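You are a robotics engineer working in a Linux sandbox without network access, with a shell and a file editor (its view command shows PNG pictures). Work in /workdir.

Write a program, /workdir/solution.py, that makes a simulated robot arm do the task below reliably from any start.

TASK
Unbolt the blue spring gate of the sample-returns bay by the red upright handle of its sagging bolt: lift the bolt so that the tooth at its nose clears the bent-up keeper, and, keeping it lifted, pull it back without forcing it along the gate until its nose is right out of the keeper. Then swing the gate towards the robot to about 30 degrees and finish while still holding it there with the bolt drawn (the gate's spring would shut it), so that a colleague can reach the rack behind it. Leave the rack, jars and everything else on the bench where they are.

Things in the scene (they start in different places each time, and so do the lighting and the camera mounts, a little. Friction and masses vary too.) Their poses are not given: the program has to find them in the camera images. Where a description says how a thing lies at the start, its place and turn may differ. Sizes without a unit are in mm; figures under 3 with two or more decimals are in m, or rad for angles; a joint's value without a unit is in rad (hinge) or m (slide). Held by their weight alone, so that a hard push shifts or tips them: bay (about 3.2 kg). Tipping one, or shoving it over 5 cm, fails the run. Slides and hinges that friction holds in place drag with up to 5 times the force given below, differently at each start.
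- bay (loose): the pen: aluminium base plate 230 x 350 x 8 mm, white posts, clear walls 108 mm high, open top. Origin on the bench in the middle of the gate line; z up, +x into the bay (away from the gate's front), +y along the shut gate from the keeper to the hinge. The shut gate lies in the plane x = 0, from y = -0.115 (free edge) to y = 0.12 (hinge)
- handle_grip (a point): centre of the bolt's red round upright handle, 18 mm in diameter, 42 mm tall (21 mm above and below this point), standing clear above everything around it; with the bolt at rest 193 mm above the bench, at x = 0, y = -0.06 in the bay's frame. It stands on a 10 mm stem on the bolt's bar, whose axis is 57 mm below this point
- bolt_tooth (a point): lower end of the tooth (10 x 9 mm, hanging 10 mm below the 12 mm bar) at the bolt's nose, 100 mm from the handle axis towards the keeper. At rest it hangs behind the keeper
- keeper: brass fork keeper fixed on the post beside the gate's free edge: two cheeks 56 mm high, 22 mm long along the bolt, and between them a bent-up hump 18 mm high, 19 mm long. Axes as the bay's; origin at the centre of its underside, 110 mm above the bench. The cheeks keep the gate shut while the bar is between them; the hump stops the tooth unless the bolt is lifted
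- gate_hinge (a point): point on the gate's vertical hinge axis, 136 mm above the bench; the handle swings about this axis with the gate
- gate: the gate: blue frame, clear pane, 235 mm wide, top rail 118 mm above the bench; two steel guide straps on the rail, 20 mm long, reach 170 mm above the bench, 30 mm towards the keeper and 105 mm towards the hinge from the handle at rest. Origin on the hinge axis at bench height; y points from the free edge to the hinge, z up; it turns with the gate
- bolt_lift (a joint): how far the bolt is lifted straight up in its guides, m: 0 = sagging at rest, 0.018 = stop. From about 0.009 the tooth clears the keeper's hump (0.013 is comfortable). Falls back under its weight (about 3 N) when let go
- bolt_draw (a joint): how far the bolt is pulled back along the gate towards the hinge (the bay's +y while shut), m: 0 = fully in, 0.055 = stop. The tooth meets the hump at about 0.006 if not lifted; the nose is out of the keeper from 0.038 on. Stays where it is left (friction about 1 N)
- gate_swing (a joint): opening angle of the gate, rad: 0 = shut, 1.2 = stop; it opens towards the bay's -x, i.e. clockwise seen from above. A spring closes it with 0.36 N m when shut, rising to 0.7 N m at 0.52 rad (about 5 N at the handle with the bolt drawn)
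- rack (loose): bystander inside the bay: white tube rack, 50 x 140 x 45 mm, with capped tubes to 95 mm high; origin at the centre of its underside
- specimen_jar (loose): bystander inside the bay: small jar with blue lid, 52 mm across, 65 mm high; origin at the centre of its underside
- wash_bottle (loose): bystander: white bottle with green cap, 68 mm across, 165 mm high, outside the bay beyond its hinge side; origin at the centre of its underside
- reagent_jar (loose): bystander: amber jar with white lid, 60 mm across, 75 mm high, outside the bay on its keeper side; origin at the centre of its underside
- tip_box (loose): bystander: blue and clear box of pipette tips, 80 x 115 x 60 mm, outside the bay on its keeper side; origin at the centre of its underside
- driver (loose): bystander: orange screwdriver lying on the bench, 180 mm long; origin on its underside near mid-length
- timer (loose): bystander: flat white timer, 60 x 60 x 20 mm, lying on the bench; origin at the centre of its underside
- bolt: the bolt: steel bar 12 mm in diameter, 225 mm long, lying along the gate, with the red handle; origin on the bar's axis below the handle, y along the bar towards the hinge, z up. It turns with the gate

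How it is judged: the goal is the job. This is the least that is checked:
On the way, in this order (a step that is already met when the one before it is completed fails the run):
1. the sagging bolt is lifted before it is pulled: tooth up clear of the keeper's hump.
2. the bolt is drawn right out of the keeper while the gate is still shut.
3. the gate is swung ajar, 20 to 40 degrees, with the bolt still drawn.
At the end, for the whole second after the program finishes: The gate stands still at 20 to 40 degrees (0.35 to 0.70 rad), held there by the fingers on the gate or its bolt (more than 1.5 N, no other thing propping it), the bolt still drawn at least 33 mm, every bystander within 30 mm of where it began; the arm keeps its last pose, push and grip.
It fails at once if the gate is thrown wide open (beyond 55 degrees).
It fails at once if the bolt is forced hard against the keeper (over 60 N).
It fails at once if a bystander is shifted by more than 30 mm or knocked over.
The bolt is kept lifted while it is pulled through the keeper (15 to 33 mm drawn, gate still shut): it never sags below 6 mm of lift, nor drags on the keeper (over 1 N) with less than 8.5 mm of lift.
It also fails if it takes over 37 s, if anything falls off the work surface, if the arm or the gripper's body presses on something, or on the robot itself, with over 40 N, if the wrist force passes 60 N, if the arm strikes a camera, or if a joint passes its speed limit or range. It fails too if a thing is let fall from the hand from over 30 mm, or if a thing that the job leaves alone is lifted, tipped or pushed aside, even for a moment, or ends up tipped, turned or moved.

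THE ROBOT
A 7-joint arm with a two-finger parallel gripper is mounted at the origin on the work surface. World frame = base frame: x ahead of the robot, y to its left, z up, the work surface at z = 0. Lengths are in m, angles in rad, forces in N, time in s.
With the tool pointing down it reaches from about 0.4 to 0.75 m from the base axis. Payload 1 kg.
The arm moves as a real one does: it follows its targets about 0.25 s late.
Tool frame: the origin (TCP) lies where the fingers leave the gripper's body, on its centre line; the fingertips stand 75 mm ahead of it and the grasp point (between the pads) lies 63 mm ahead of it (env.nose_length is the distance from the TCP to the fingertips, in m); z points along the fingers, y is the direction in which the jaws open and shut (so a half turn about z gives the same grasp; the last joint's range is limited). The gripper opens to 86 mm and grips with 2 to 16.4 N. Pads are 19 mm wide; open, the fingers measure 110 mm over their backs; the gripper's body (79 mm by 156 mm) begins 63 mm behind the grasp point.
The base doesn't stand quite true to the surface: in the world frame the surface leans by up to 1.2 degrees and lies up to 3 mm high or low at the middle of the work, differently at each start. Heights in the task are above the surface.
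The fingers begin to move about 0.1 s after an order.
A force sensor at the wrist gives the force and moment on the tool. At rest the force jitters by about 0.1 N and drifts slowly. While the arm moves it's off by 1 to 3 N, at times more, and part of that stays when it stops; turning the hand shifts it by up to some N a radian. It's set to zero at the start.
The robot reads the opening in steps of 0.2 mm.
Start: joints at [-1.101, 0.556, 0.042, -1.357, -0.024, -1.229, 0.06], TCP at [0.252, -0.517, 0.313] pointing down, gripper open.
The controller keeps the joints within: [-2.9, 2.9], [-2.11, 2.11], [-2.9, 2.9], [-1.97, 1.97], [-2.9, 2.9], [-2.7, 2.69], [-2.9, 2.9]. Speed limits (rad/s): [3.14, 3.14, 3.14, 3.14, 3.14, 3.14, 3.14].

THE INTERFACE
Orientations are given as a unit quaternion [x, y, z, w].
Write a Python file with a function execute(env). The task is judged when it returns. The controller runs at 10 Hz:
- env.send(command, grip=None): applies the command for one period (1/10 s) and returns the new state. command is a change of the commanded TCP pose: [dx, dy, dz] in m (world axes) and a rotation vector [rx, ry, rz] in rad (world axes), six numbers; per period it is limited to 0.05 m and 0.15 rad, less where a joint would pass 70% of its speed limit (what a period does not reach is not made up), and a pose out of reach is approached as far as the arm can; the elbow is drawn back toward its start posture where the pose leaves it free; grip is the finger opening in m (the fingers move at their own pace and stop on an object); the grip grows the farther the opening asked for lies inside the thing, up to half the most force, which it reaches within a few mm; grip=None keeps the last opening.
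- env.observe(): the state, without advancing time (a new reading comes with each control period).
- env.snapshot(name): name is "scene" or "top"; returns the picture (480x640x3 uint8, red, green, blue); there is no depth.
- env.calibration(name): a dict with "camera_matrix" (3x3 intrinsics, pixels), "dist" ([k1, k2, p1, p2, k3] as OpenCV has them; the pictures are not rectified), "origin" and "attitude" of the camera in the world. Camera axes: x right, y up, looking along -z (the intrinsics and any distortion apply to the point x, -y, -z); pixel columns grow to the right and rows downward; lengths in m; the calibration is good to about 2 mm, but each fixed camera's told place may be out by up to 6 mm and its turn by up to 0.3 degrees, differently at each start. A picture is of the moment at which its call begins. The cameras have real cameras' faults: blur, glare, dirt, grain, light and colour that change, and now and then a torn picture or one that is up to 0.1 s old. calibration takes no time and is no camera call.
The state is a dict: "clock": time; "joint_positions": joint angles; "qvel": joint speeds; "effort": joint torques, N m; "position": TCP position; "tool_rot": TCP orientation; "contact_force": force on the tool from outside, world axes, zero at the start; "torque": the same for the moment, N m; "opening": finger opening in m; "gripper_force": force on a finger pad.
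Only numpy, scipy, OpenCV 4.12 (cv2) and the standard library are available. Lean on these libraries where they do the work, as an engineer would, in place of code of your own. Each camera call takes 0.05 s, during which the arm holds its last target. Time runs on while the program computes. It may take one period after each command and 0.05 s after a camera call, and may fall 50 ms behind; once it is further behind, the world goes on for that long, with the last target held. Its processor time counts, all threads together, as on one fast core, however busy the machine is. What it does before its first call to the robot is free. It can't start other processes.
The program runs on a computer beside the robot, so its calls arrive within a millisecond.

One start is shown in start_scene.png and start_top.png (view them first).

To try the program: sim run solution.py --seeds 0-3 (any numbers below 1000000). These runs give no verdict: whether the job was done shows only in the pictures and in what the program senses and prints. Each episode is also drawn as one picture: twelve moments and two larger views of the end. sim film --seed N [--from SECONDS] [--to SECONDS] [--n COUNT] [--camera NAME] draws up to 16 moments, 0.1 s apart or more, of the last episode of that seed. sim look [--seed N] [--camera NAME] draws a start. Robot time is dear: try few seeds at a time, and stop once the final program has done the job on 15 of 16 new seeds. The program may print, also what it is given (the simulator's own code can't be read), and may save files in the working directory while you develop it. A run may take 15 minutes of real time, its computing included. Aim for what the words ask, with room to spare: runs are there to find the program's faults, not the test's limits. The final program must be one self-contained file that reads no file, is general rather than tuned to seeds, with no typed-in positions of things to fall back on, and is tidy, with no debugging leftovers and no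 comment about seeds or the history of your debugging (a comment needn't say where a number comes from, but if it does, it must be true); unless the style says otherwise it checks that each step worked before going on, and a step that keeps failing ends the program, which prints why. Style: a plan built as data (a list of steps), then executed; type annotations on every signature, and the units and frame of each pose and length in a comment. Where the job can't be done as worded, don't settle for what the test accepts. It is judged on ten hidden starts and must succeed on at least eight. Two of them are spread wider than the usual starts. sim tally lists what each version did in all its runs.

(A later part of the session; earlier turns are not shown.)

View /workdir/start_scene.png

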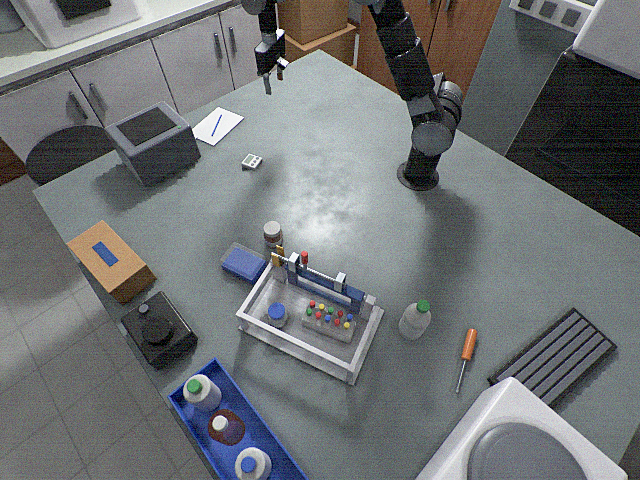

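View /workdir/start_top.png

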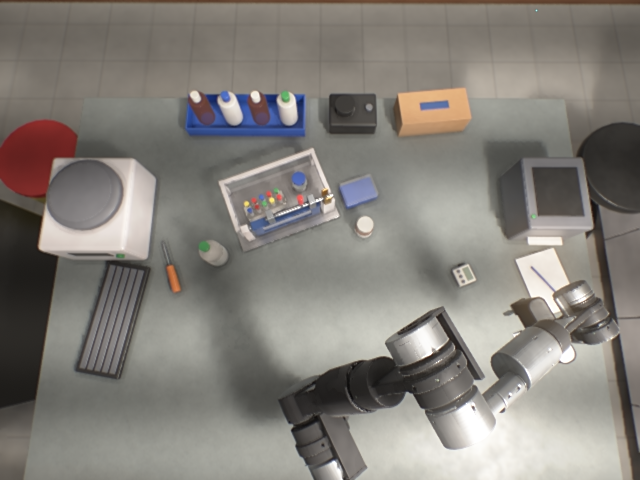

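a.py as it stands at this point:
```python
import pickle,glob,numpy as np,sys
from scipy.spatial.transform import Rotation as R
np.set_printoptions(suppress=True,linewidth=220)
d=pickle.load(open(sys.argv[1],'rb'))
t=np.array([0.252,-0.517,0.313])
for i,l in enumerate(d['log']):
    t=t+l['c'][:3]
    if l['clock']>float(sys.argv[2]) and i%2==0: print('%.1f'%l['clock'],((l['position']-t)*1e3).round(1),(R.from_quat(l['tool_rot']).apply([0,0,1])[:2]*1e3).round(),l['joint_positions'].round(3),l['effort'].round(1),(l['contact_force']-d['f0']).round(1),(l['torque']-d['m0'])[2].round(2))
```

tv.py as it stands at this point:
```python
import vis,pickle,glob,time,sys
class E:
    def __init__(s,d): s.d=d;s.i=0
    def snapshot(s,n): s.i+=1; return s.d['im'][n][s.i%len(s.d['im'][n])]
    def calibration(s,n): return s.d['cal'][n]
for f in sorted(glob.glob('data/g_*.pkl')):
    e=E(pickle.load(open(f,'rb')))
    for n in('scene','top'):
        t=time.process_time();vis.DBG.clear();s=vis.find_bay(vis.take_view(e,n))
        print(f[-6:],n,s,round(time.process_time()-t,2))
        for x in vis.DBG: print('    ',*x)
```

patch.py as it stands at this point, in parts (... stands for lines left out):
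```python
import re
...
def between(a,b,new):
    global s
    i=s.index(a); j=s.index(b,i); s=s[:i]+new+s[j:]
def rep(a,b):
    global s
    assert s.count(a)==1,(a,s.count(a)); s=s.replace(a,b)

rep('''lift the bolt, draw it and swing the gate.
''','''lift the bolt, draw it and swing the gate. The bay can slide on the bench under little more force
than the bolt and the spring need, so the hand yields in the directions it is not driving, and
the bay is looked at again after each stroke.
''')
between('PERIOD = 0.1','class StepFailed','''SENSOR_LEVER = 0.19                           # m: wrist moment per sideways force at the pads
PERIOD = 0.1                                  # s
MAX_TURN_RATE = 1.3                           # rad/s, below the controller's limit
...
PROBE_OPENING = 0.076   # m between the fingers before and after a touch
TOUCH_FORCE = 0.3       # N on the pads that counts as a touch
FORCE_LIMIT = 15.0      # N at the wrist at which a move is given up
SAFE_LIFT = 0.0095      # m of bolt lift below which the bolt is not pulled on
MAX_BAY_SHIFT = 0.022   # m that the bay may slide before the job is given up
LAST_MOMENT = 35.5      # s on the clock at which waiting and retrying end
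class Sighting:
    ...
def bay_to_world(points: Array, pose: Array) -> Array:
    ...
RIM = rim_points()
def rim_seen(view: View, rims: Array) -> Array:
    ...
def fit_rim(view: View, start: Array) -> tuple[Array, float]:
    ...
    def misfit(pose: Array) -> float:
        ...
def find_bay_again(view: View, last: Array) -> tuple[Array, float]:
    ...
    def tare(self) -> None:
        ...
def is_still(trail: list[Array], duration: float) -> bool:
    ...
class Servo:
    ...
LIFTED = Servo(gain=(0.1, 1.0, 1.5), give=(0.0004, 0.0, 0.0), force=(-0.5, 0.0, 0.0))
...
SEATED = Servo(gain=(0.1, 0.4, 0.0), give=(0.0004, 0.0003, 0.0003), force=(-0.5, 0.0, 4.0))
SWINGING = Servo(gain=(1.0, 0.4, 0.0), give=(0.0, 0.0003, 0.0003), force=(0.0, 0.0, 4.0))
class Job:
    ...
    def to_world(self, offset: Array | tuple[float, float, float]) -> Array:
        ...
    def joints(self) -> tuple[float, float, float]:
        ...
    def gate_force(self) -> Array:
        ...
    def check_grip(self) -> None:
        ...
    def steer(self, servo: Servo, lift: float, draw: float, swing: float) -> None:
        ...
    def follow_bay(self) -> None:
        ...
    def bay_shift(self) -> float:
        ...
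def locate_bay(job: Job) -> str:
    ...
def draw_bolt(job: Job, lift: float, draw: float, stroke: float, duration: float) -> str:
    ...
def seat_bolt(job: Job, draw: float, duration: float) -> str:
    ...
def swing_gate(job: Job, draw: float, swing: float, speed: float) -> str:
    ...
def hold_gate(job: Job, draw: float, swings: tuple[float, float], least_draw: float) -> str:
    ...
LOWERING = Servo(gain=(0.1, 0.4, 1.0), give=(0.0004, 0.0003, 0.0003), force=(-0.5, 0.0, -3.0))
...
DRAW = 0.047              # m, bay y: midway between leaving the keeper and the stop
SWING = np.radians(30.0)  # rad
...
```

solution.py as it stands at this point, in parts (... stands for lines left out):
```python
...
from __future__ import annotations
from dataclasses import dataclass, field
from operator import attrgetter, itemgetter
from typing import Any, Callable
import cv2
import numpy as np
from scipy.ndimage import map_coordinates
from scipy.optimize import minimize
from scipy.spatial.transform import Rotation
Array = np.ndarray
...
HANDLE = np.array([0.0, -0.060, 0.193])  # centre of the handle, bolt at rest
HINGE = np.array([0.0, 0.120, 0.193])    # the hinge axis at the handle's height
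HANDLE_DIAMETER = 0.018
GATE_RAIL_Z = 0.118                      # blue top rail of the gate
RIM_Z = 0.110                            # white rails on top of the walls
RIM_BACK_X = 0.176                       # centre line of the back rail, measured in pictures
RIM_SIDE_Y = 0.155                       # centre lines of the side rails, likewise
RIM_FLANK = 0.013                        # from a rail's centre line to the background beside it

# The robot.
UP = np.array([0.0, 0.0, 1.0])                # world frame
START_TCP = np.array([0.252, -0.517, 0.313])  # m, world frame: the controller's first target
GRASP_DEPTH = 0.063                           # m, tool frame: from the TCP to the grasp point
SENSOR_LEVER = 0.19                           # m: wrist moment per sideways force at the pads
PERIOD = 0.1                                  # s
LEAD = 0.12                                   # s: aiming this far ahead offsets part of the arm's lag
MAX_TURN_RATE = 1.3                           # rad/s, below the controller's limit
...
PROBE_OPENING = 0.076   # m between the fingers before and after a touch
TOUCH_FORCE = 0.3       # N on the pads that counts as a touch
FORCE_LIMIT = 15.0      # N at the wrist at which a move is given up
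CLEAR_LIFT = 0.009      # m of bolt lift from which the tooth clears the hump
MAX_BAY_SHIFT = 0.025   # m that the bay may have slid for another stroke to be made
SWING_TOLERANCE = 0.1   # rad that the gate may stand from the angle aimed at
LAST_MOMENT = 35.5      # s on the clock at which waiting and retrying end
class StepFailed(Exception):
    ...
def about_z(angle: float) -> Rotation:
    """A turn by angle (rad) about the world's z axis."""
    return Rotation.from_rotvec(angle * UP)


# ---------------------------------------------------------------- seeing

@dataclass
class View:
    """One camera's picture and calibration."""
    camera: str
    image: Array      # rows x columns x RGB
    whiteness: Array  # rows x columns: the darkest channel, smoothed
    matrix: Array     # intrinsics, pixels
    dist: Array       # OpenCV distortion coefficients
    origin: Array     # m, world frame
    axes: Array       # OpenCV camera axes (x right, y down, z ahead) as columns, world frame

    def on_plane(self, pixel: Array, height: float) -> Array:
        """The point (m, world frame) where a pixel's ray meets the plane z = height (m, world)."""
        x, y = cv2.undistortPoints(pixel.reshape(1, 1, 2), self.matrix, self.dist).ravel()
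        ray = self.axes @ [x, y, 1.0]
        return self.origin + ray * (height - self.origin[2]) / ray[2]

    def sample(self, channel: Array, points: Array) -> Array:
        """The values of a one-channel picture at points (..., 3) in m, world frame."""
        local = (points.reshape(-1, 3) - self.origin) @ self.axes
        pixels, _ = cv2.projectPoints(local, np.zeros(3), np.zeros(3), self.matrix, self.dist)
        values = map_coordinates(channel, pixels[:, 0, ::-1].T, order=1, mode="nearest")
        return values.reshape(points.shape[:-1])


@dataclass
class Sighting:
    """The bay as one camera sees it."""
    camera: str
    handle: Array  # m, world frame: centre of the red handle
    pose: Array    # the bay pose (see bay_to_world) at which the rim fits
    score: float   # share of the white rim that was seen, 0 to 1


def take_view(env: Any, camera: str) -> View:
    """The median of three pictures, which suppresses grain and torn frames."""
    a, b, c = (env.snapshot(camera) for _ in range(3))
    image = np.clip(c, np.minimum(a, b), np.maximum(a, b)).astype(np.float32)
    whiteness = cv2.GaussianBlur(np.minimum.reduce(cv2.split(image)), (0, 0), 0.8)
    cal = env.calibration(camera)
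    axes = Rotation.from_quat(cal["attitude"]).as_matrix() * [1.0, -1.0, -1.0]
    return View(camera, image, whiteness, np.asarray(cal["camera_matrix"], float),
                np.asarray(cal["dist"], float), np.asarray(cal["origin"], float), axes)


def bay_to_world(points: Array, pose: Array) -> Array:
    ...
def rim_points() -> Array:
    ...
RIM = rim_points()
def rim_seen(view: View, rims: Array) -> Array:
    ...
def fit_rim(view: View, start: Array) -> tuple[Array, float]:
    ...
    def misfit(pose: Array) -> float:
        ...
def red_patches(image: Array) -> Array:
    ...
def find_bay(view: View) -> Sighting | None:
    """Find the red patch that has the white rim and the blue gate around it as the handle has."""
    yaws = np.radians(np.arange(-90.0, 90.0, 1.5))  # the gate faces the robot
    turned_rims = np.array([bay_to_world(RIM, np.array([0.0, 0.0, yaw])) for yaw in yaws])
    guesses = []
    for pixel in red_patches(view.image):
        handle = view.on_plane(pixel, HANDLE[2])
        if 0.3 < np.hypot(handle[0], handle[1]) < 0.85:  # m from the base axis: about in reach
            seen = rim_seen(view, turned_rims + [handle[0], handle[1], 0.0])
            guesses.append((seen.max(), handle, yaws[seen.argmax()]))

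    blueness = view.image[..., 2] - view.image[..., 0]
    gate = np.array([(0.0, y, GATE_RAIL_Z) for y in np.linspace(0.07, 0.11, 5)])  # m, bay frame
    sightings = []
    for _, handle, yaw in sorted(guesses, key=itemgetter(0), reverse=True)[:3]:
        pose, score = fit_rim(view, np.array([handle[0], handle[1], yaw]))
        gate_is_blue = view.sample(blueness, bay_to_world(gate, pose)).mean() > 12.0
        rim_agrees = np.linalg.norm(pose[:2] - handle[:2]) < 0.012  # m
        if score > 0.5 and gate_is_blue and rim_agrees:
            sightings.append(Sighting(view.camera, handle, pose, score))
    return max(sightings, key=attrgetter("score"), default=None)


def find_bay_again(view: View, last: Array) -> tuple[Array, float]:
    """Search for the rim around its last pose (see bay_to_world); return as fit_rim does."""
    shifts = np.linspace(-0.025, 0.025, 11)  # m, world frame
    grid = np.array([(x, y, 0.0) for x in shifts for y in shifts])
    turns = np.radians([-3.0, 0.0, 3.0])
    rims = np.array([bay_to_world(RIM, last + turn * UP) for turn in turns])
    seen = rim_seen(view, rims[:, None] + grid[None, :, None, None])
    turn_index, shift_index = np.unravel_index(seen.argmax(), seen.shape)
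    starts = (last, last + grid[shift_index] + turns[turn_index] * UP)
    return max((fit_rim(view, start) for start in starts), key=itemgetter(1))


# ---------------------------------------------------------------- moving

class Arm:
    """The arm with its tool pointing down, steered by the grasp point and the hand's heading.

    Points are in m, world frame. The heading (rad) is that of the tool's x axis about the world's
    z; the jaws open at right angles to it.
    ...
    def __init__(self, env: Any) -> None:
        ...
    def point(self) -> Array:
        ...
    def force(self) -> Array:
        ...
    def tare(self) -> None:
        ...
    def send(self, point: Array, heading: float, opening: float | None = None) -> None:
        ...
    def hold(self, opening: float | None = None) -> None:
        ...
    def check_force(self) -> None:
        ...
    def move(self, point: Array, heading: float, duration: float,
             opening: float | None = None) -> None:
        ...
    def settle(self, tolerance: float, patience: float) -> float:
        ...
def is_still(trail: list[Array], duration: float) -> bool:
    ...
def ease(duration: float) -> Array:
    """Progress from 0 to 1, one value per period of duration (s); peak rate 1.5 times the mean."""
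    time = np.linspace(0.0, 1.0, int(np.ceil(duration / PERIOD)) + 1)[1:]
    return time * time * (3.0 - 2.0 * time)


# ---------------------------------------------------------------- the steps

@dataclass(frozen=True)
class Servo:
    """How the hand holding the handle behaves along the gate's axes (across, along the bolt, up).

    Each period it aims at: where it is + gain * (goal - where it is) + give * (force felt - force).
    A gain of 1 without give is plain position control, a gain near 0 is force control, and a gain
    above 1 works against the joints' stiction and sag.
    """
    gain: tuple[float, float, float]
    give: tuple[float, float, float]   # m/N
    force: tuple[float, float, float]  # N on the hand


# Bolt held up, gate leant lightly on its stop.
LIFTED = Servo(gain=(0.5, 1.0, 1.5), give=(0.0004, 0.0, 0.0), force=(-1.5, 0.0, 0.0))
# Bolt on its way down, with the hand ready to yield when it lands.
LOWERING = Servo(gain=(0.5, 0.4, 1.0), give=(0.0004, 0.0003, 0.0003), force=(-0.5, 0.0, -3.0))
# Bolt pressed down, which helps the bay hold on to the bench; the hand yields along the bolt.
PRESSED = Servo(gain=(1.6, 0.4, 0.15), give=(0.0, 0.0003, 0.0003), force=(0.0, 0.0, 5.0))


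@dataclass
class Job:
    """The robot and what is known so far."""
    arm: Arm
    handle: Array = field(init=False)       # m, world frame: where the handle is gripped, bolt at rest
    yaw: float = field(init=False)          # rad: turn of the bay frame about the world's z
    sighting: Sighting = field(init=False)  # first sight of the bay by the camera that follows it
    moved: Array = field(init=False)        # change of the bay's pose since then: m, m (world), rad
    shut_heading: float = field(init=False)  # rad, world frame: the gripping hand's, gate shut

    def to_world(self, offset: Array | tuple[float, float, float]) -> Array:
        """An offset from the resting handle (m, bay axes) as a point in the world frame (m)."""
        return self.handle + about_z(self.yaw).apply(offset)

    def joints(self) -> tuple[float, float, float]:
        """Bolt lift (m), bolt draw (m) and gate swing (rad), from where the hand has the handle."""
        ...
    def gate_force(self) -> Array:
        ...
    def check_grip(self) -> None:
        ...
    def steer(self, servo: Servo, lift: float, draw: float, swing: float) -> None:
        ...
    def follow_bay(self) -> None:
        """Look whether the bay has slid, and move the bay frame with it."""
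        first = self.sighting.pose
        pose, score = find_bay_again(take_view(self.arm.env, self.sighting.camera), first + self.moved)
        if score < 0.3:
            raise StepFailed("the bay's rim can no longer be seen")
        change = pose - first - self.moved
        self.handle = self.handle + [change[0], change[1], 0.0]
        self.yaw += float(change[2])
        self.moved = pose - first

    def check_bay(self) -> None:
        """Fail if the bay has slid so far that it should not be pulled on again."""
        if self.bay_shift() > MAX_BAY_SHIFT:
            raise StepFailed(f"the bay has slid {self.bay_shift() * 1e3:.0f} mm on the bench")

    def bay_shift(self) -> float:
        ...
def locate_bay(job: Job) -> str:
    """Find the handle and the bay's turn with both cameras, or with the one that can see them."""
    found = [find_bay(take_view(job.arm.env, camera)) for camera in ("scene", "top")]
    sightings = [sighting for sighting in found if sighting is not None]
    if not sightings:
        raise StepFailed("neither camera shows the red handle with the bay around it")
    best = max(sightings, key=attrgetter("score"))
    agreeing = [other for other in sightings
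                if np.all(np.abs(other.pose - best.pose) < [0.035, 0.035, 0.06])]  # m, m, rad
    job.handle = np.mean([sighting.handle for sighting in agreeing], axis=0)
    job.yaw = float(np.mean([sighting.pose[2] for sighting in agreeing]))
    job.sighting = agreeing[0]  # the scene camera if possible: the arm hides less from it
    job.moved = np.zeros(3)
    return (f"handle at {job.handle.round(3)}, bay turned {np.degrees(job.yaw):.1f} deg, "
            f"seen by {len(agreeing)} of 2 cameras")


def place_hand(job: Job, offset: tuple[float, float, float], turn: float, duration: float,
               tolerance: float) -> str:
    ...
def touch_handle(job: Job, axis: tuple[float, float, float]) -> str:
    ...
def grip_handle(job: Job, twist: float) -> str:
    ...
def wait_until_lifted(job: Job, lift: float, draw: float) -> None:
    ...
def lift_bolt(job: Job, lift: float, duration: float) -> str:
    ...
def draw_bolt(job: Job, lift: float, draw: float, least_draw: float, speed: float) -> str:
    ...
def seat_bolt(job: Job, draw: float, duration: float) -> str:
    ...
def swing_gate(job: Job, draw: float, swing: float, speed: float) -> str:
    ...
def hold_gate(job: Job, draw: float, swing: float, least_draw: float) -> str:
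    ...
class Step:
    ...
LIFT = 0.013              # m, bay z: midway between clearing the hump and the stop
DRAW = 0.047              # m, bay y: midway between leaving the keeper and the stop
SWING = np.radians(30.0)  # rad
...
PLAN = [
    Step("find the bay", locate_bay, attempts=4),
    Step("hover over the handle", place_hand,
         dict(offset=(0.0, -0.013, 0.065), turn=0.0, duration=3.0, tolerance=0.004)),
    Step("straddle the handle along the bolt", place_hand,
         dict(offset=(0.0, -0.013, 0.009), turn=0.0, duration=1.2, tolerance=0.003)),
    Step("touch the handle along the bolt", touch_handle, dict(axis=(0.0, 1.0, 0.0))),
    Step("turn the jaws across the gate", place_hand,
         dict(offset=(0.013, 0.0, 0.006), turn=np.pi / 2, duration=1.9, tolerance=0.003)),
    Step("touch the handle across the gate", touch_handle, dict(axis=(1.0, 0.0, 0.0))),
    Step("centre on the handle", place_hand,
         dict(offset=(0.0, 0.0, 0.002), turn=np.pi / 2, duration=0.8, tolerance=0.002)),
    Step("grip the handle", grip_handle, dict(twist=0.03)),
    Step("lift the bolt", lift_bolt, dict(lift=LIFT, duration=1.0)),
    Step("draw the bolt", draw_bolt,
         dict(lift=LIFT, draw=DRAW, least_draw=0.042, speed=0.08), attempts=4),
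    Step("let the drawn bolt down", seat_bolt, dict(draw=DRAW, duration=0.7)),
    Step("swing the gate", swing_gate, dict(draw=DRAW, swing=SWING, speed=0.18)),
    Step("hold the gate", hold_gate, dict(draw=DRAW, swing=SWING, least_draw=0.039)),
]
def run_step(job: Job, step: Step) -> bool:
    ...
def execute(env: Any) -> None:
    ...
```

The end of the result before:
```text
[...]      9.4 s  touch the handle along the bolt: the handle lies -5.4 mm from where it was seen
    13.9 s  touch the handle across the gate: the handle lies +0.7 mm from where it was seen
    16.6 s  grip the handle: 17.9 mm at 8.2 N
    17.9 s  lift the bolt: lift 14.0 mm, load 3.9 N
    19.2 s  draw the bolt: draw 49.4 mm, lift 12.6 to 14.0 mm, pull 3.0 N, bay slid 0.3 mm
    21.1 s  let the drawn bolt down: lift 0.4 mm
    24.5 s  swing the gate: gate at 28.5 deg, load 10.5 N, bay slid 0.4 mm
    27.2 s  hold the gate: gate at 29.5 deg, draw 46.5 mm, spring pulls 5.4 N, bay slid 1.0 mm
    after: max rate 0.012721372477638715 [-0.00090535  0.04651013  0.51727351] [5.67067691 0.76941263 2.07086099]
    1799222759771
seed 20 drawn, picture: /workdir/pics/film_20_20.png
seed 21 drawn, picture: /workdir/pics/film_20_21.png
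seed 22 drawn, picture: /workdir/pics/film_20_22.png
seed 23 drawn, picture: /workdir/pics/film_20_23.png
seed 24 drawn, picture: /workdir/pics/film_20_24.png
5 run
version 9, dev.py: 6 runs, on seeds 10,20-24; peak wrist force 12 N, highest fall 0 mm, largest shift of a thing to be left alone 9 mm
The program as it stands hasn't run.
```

```bash
cd /workdir; cat > a.py <<'E'
import pickle,glob,numpy as np,sys
from solution import *
rows=[]
for f in sys.argv[1:]:
    d=pickle.load(open(f,'rb'));c=d['cal']['scene'];ims=d['im']['scene']
    class E:
        def __init__(s): s.i=-1
        def snapshot(s,n): s.i+=1; return ims[s.i]
        def calibration(s,n): return c
    e=E();v=take_view(e,'scene');s=find_bay(v);p=s.pose;row=[]
    def draw(v,p):
        px=cv2.projectPoints((bay_to_world(RIM[1],p)-v.origin)@v.axes,np.zeros(3),np.zeros(3),v.matrix,v.dist)[0][:,0]
        im=cv2.resize(v.image[130:340,180:390].astype('u1'),None,fx=3,fy=3,interpolation=cv2.INTER_CUBIC)
        for x,y in px: cv2.circle(im,(int((x-180+.5)*3),int((y-130+.5)*3)),1,(255,0,255),-1)
        return im
    row.append(draw(v,p))
    while e.i+1<len(ims):
        v=take_view(e,'scene');q,sc=find_bay_again(v,p);print(f[-8:],((q-s.pose)*[1e3,1e3,57.3]).round(1),round(sc,2));p=q;row.append(draw(v,p))
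    rows.append(np.hstack(row[:2]+row[-1:]))
cv2.imwrite('v.png',np.vstack(rows)[...,::-1])
E
python3 a.py data/g_1799222738958.pkl data/g_1799222759771.pkl
```

View /workdir/v.png

```text
8958.pkl [ 1.3 -2.3  0.4] 0.81
8958.pkl [-1.1 -3.8  1.1] 0.87
8958.pkl [-1.  -3.6  1. ] 0.87
9771.pkl [-0.   0.3 -0.1] 0.87
9771.pkl [-0.1  0.4 -0.1] 0.88
9771.pkl [-0.2  0.9 -0.4] 0.88
```

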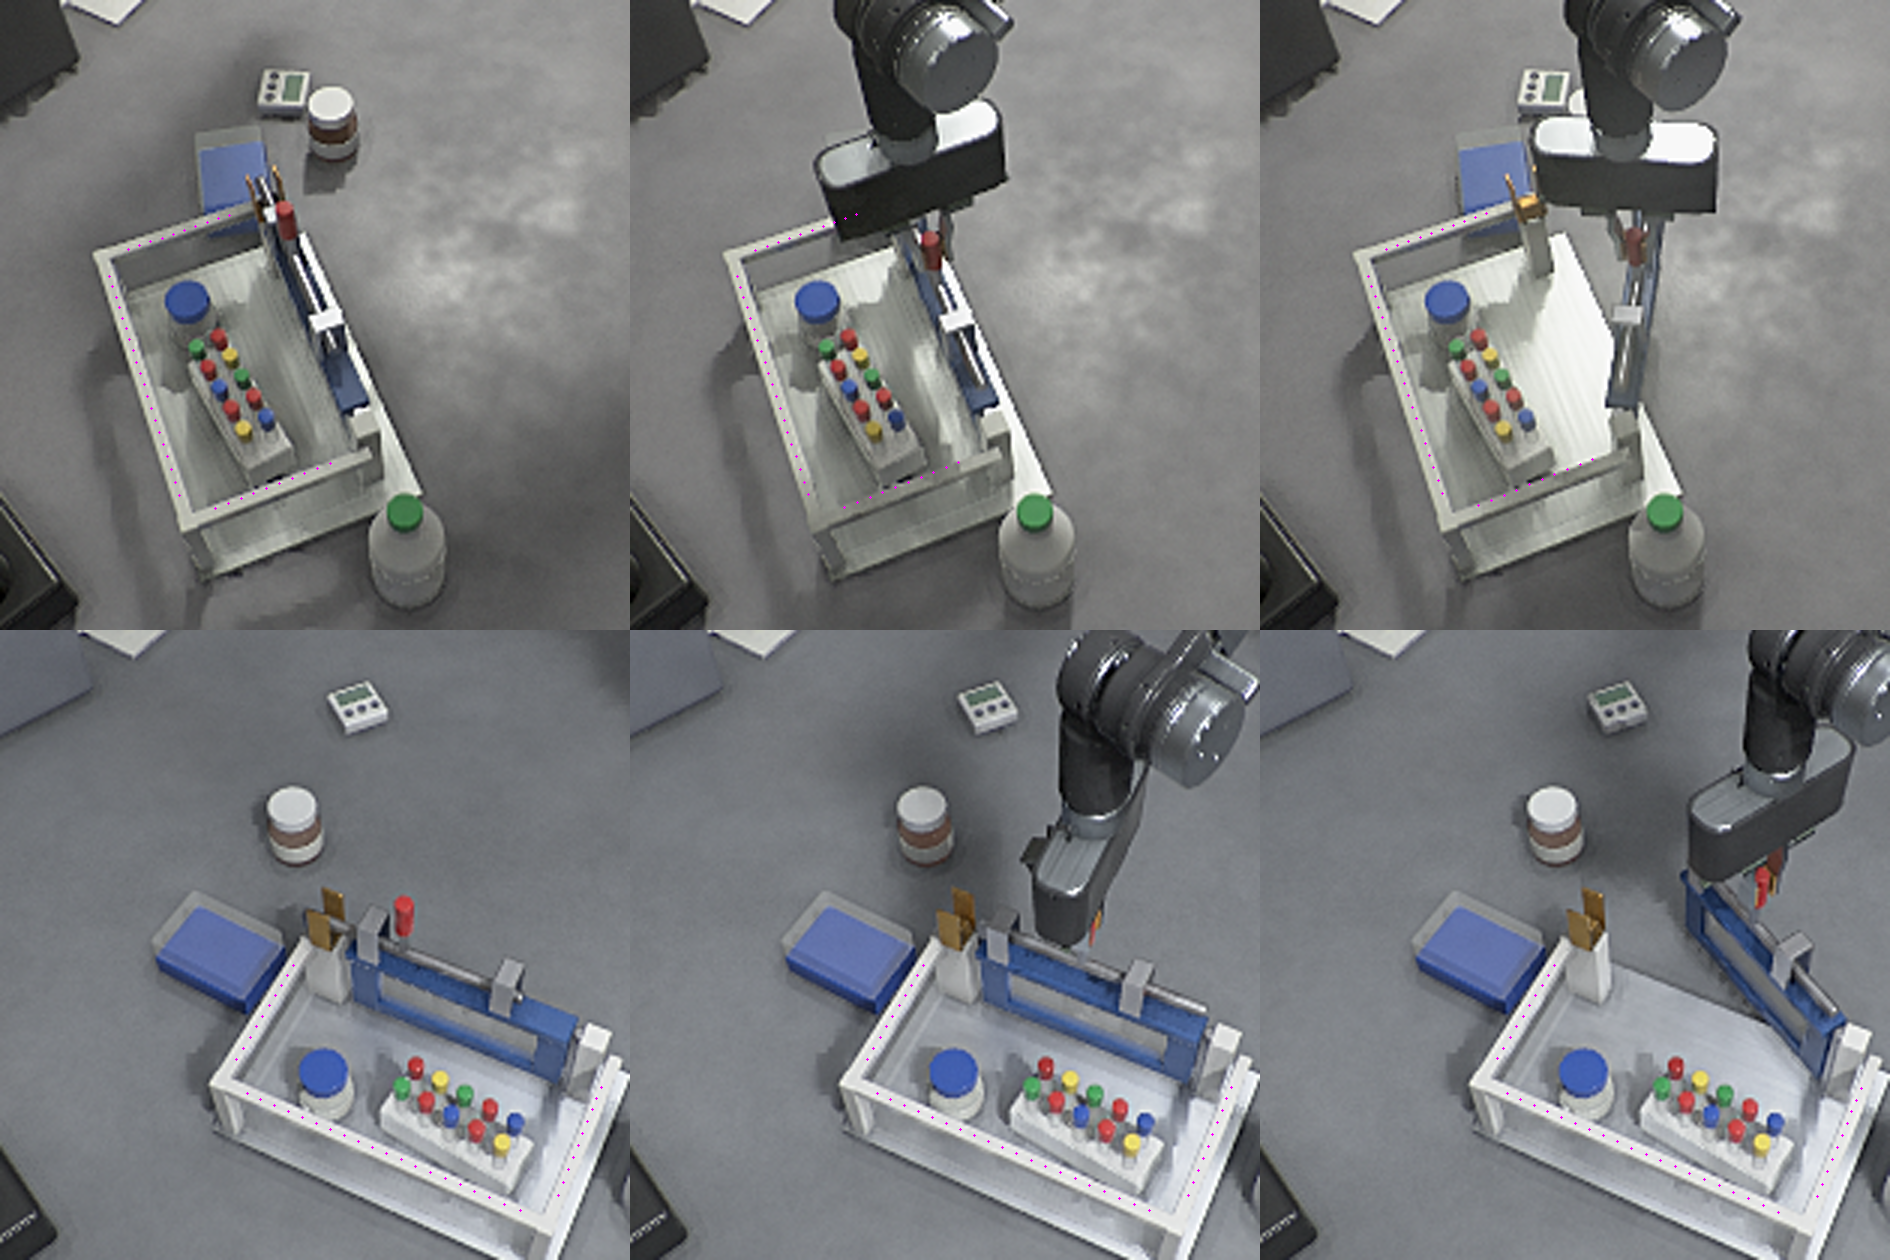

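```bash
cd /workdir; cat > trk.py <<'E'
from solution import *
PLAN_PIXEL = 0.002
def plan_view(view, pose, margin):
    pad = margin * PLAN_PIXEL
    x, y = np.meshgrid(np.arange(0.030 - pad, 0.191 + pad, PLAN_PIXEL), np.arange(-0.170 - pad, 0.171 + pad, PLAN_PIXEL))
    plan = view.sample(view.whiteness, bay_to_world(np.dstack([x, y, np.full_like(x, RIM_Z)]), pose))
    return np.tanh((plan - cv2.GaussianBlur(plan, (0, 0), 3.0)) / 8.0)
def track(first, view, pose):
    m=20
    ref=plan_view(first,pose,m)[m:-m,m:-m].copy(); now=plan_view(view,pose,m)
    h,w=ref.shape; best=[]
    for a in np.radians([-6,-3,0,3,6]):
        M=cv2.getRotationMatrix2D((m+w/2,m+h/2),np.degrees(a),1)
        r=cv2.warpAffine(now,M,now.shape[::-1],flags=cv2.WARP_INVERSE_MAP|cv2.INTER_LINEAR)
        _,sc,_,loc=cv2.minMaxLoc(cv2.matchTemplate(r,ref,cv2.TM_CCOEFF_NORMED))
        best.append((sc,M@[[1,0,loc[0]],[0,1,loc[1]],[0,0,1]]))
    sc,W=max(best,key=itemgetter(0))
    sc2,W=cv2.findTransformECC(ref,now,W.astype('f4'),cv2.MOTION_EUCLIDEAN,(3,30,1e-4),None,3)
    hp=(HANDLE[:2]-[.03,-.17])/PLAN_PIXEL
    sh=(W@[*hp,1]-m-hp)*PLAN_PIXEL
    return np.r_[about_z(pose[2]).apply([*sh,0])[:2],np.arctan2(W[1,0],W[0,0])],sc,sc2
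if __name__=='__main__':
  import pickle,glob,time
  for f in sorted(glob.glob('data/g_*')):
    d=pickle.load(open(f,'rb'));c=d['cal']['scene'];ims=list(d['im']['scene'])
    if 'log' not in d: continue
    for _,im,_ in d.get('shots',[]): ims+=im['scene']+im['scene'][:1]
    class E:
        def __init__(s): s.i=-1
        def snapshot(s,n): s.i+=1; return ims[s.i]
        def calibration(s,n): return c
    e=E();v0=take_view(e,'scene');s=find_bay(v0);p=s.pose
    while e.i+1<len(ims):
        v=take_view(e,'scene');q,sc=find_bay_again(v,p);p=q;t=time.process_time();m,a,b=track(v0,v,s.pose)
        print(f[-8:],round(s.score,2),'rim',((q-s.pose)*[1e3,1e3,57.3]).round(1),round(sc,2),'  ecc',(m*[1e3,1e3,57.3]).round(1),round(a,2),round(b,2),round(time.process_time()-t,3))
E
python3 trk.py
```

```text
2429.pkl 1.0 rim [-0.5  0.5 -0.2] 1.0   ecc [-0. -0. -0.] 0.97 0.98 0.023
2429.pkl 1.0 rim [ 1.5  8.1 -1.4] 0.94   ecc [ 0.4  7.3 -1.3] 0.79 0.9 0.019
2429.pkl 1.0 rim [-2.   7.7 -1.3] 1.0   ecc [-2.1  7.1 -1. ] 0.83 0.9 0.02
0746.pkl 0.65 rim [24.3 -4.1  0.8] 0.92   ecc [ 0.  -0.2  0. ] 0.99 0.99 0.019
0746.pkl 0.65 rim [24.3 -4.   0.8] 0.93   ecc [ 0.  -0.1  0. ] 0.99 0.99 0.018
0746.pkl 0.65 rim [24.3 -4.   0.8] 0.93   ecc [-0. -0.  0.] 0.99 0.99 0.018
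0746.pkl 0.65 rim [23.6 -2.9  0.6] 0.93   ecc [-0.5  1.3 -0.2] 0.93 0.96 0.018
4459.pkl 1.0 rim [ 1.2  7.5 -1.6] 0.97   ecc [ 0.9  6.5 -1.1] 0.85 0.94 0.019
4459.pkl 1.0 rim [ 4.8 18.3 -3.5] 0.98   ecc [ 3.5 17.6 -3.2] 0.86 0.9 0.018
4459.pkl 1.0 rim [ 6.8 26.2 -5.2] 0.95   ecc [ 5.4 25.5 -4.8] 0.77 0.86 0.018
4459.pkl 1.0 rim [ 8.6 32.1 -6.5] 0.95   ecc [ 6.7 31.9 -6.2] 0.78 0.82 0.019
8504.pkl 1.0 rim [ 3.6 10.5 -1.8] 0.93   ecc [ 2.4 10.3 -1.7] 0.8 0.91 0.02
8504.pkl 1.0 rim [ 6.8 18.6 -3.2] 0.98   ecc [ 5.2 19.2 -3.5] 0.84 0.88 0.019
8504.pkl 1.0 rim [ 7.2 19.5 -3.4] 0.95   ecc [ 5.3 19.4 -3.5] 0.83 0.87 0.018
8504.pkl 1.0 rim [ 6.6 19.8 -3.8] 1.0   ecc [ 5.5 19.4 -3.5] 0.82 0.86 0.018
2781.pkl 1.0 rim [ 3.5 10.3 -1.8] 0.93   ecc [ 2.3 10.2 -1.7] 0.8 0.91 0.019
2781.pkl 1.0 rim [ 4.4 12.2 -2. ] 0.93   ecc [ 2.5 10.7 -1.8] 0.78 0.89 0.018
2781.pkl 1.0 rim [ 3.4 11.  -2. ] 0.95   ecc [ 2.2 10.2 -1.7] 0.78 0.9 0.019
2781.pkl 1.0 rim [ 3.3 11.2 -2.2] 0.96   ecc [ 2.3 10.1 -1.6] 0.78 0.9 0.019
8958.pkl 1.0 rim [ 1.3 -2.3  0.4] 0.81   ecc [-0.  -0.1 -0. ] 0.89 0.89 0.019
8958.pkl 1.0 rim [-1.1 -3.8  1.1] 0.87   ecc [-0.1 -0.6  0.1] 0.87 0.87 0.019
8958.pkl 1.0 rim [-1.  -3.6  1. ] 0.87   ecc [-0.1 -0.6  0.1] 0.87 0.87 0.018
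9290.pkl 0.98 rim [ 0.  -0.2  0.1] 1.0   ecc [-0.1 -0.1 -0. ] 0.99 0.99 0.019
9290.pkl 0.98 rim [ 0.1 -0.   0.1] 0.98   ecc [-0.  0. -0.] 0.95 0.95 0.018
9290.pkl 0.98 rim [ 0.1 -0.1  0.1] 0.98   ecc [-0.   0.1 -0. ] 0.95 0.95 0.018
9354.pkl 1.0 rim [ 0.2 -0.1  0.2] 1.0   ecc [ 0.  -0.1  0. ] 0.99 0.99 0.017
9354.pkl 1.0 rim [ 0.2 -0.1  0.2] 1.0   ecc [-0.  0.  0.] 0.99 0.99 0.018
9354.pkl 1.0 rim [0.1 0.  0.1] 1.0   ecc [-0.   0.1 -0. ] 0.99 0.99 0.018
9406.pkl 1.0 rim [ 0.   0.1 -0. ] 1.0   ecc [-0.   0.1 -0. ] 0.99 0.99 0.018
9406.pkl 1.0 rim [ 0.1  0.1 -0. ] 1.0   ecc [-0.1  0.1 -0. ] 0.97 0.97 0.018
9406.pkl 1.0 rim [ 0.   0.1 -0. ] 1.0   ecc [-0.1  0.1 -0. ] 0.97 0.97 0.018
9771.pkl 0.87 rim [-0.   0.3 -0.1] 0.87   ecc [ 0. -0.  0.] 0.99 0.99 0.018
9771.pkl 0.87 rim [-0.1  0.4 -0.1] 0.88   ecc [-0.   0.1 -0. ] 0.91 0.91 0.018
9771.pkl 0.87 rim [-0.2  0.9 -0.4] 0.88   ecc [-0.   0.1 -0. ] 0.91 0.91 0.018
```

```bash
cd /workdir; cat > patch4.py <<'E'
exec(open('patch.py').read().split("rep('''lift the bolt")[0])
between('def find_bay_again','# ---------------------------------------------------------------- moving','''def plan_view(view: View, pose: Array) -> Array:
    """The bay at a pose (see bay_to_world) and a margin round it, as seen from straight above.

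    Columns run along the bay's x and rows along its y. Only local contrast is kept, so that
    shadows and glare matter little.
    """
    pad = PLAN_MARGIN * PLAN_PIXEL
    x, y = np.meshgrid(*(np.arange(low - pad, high + pad, PLAN_PIXEL) for low, high in PLAN_AREA))
    plan = view.sample(view.whiteness, bay_to_world(np.dstack([x, y, np.full_like(x, RIM_Z)]), pose))
    return np.tanh((plan - cv2.GaussianBlur(plan, (0, 0), 3.0)) / 8.0)


def bay_movement(before: View, after: View, pose: Array) -> Array:
    """The change of the bay's pose (see bay_to_world) between two views; pose is the first."""
    inner = slice(PLAN_MARGIN, -PLAN_MARGIN)
    template = plan_view(before, pose)[inner, inner].copy()
    plan = plan_view(after, pose)
    size = plan.shape[::-1]
    matches = []
    for degrees in (-6.0, -3.0, 0.0, 3.0, 6.0):
        turn = cv2.getRotationMatrix2D((size[0] / 2, size[1] / 2), degrees, 1.0)
        turned = cv2.warpAffine(plan, turn, size, flags=cv2.WARP_INVERSE_MAP | cv2.INTER_LINEAR)
        _, score, _, (x, y) = cv2.minMaxLoc(cv2.matchTemplate(turned, template, cv2.TM_CCOEFF_NORMED))
        matches.append((score, turn @ [[1, 0, x], [0, 1, y], [0, 0, 1]]))
    score, warp = max(matches, key=itemgetter(0))
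    if score < 0.4:
        raise StepFailed("the camera has lost sight of the bay")
    criteria = (cv2.TERM_CRITERIA_COUNT | cv2.TERM_CRITERIA_EPS, 30, 1e-4)
    try:
        _, warp = cv2.findTransformECC(template, plan, warp.astype(np.float32),
                                       cv2.MOTION_EUCLIDEAN, criteria, None, 3)
    except cv2.error as error:
        raise StepFailed("the pictures of the bay could not be aligned") from error
    handle = (HANDLE[:2] - PLAN_AREA[:, 0]) / PLAN_PIXEL  # pixels of the template
    shift = (warp @ [*handle, 1.0] - PLAN_MARGIN - handle) * PLAN_PIXEL  # m, bay axes
    return about_z(pose[2]).apply([*shift, 0.0]) + np.arctan2(warp[1, 0], warp[0, 0]) * UP


''')
rep('''# The robot.
''','''# The plan view in which the bay is followed.
PLAN_AREA = np.array([[0.030, 0.191], [-0.170, 0.171]])  # m, bay x and y: the pen without its gate
PLAN_PIXEL = 0.002                                       # m
PLAN_MARGIN = 20                                         # pixels searched around that area

# The robot.
''')
rep('''    """The bay as one camera sees it."""
    camera: str
    handle: Array  # m, world frame: centre of the red handle
    pose: Array    # the bay pose (see bay_to_world) at which the rim fits
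    score: float   # share of the white rim that was seen, 0 to 1
''','''    """The bay as one camera sees it."""
    pose: Array   # see bay_to_world
    score: float  # share of the white rim that was seen, 0 to 1
''')
rep('''calibration."""
    camera: str
''','''calibration."""
''')
rep('''View(camera, image, whiteness, np.asarray(cal["camera_matrix"], float),''','''View(image, whiteness, np.asarray(cal["camera_matrix"], float),''')
rep("Sighting(view.camera, handle, pose, score)","Sighting(np.array([handle[0], handle[1], pose[2]]), score)")
between('    handle: Array = field(init=False)','    def to_world','''    handle: Array = field(init=False)        # m, world frame: where the resting handle is gripped
    yaw: float = field(init=False)           # rad: turn of the bay frame about the world's z
    first_view: View = field(init=False)     # the scene camera's, before anything was touched
    first_pose: Array = field(init=False)    # the bay's pose then (see bay_to_world)
    moved: Array = field(init=False)         # the change of that pose since
    shut_heading: float = field(init=False)  # rad, world frame: of the gripping hand, gate shut

''')
between('        first = self.sighting.pose','    def check_bay','''        moved = bay_movement(self.first_view, take_view(self.arm.env, "scene"), self.first_pose)
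        change = moved - self.moved
        self.handle = self.handle + [change[0], change[1], 0.0]
        self.yaw += float(change[2])
        self.moved = moved

''')
between('    found = [find_bay','    return (f"handle at','''    views = [take_view(job.arm.env, camera) for camera in ("scene", "top")]
    sightings = [sighting for sighting in map(find_bay, views) if sighting is not None]
    if not sightings:
        raise StepFailed("neither camera shows the red handle with the bay around it")
    best = max(sightings, key=attrgetter("score"))
    agreeing = [other.pose for other in sightings
                if np.all(np.abs(other.pose - best.pose) < [0.035, 0.035, 0.06])]  # m, m, rad
    pose = np.mean(agreeing, axis=0)
    job.handle, job.yaw = bay_to_world(HANDLE, pose), float(pose[2])
    job.first_view, job.first_pose, job.moved = views[0], pose, np.zeros(3)
''')
open('solution.py','w').write(s)
E
python3 patch4.py; cat > tv.py <<'E'
import pickle,glob,numpy as np,cv2
from solution import *
rng=np.random.default_rng(0)
class E:
    def __init__(s,d,fn=lambda x:x): s.d=d;s.i={'scene':-1,'top':-1};s.fn=fn
    def snapshot(s,n): s.i[n]+=1; return np.clip(s.fn(s.d['im'][n][s.i[n]].astype('f4')),0,255).astype('u1')
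    def calibration(s,n): return s.d['cal'][n]
fns={'dark':lambda x:x*.55,'bright':lambda x:x*1.25,'haze':lambda x:x*.6+90,'blur':lambda x:cv2.GaussianBlur(x,(0,0),1.2),'noise':lambda x:x+rng.normal(0,12,x.shape),'warm':lambda x:x*[1.12,1,.85],'cool':lambda x:x*[.85,1,1.12]}
seen=set();ims=[]
for f in sorted(glob.glob('data/g_*')):
    d=pickle.load(open(f,'rb'));k=tuple(d['cal']['top']['origin'])
    if k in seen: continue
    seen.add(k);o=f[-9:]
    for n in('scene','top'):
        v=take_view(E(d),n);s=find_bay(v);o+=' | %s %s %.2f'%(n,(s.pose*[1e3,1e3,57.3]).round(1),s.score)
        if s.score<.9: ims.append(cv2.resize(v.image[130:390,190:450],None,fx=2.5,fy=2.5))
        for nm,fn in fns.items():
            t=find_bay(take_view(E(d,fn),n))
            if t is None:o+=' %s:none'%nm
            elif np.any(abs(t.pose-s.pose)>[.003,.003,.015]):o+=' %s:%s'%(nm,((t.pose-s.pose)*[1e3,1e3,57.3]).round(1))
    print(o)
cv2.imwrite('v.png',np.hstack(ims)[...,::-1])
E
python3 tv.py
```

View /workdir/v.png

```text
537_0.pkl | scene [583.2 -84.9   1.7] 1.00 | top [584.7 -90.9   1.6] 0.90
657_1.pkl | scene [576.6 -13.1 -10.3] 1.00 | top [585.6 -20.1 -10.9] 1.00
997_2.pkl | scene [604.6 -44.4  15.8] 1.00 | top [597.9 -40.4  15.2] 1.00
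297_3.pkl | scene [579.5 -23.1   2.3] 1.00 | top [595.  -18.7   1.8] 1.00 warm:none
61656.pkl | scene [578.9 -38.6   8.2] 1.00 haze:[-6.1 -7.1 -0. ] | top [580.5 -36.9   8.5] 0.97
91248.pkl | scene [ 578.3 -204.8  -24. ] 1.00 | top [ 576.8 -210.6  -24.6] 1.00
91435.pkl | scene [542.6 -45.5  -5.8] 1.00 haze:none | top [540.7 -45.1  -5.4] 0.51 dark:none bright:none haze:none blur:none noise:none warm:none cool:none
91645.pkl | scene [557.6  40.4  -6.2] 0.65 haze:[-6.8 -9.3  0.2] cool:[-5.8 -7.2  0.1] | top [559.   42.1  -5.3] 0.99
38958.pkl | scene [ 579.8 -117.8  -19.9] 1.00 haze:none warm:none | top [ 586.1 -117.1  -19.4] 1.00
39290.pkl | scene [597.8  57.8   2.4] 0.98 haze:[-5.7 -8.2  0.2] | top [607.9  52.8   2.2] 0.75
39354.pkl | scene [ 600.7 -120.9   -6.5] 1.00 | top [ 606.9 -129.7   -6.3] 0.82
39406.pkl | scene [497.3   6.4   9.1] 1.00 | top [506.4  14.1   9. ] 0.92 bright:none
59771.pkl | scene [544.9   6.2  26.2] 0.87 | top [542.7  12.3  24.9] 0.82 warm:none
[ WARN:0@10.774] global loadsave.cpp:1063 imwrite_ Unsupported depth image for selected encoder is fallbacked to CV_8U.
```

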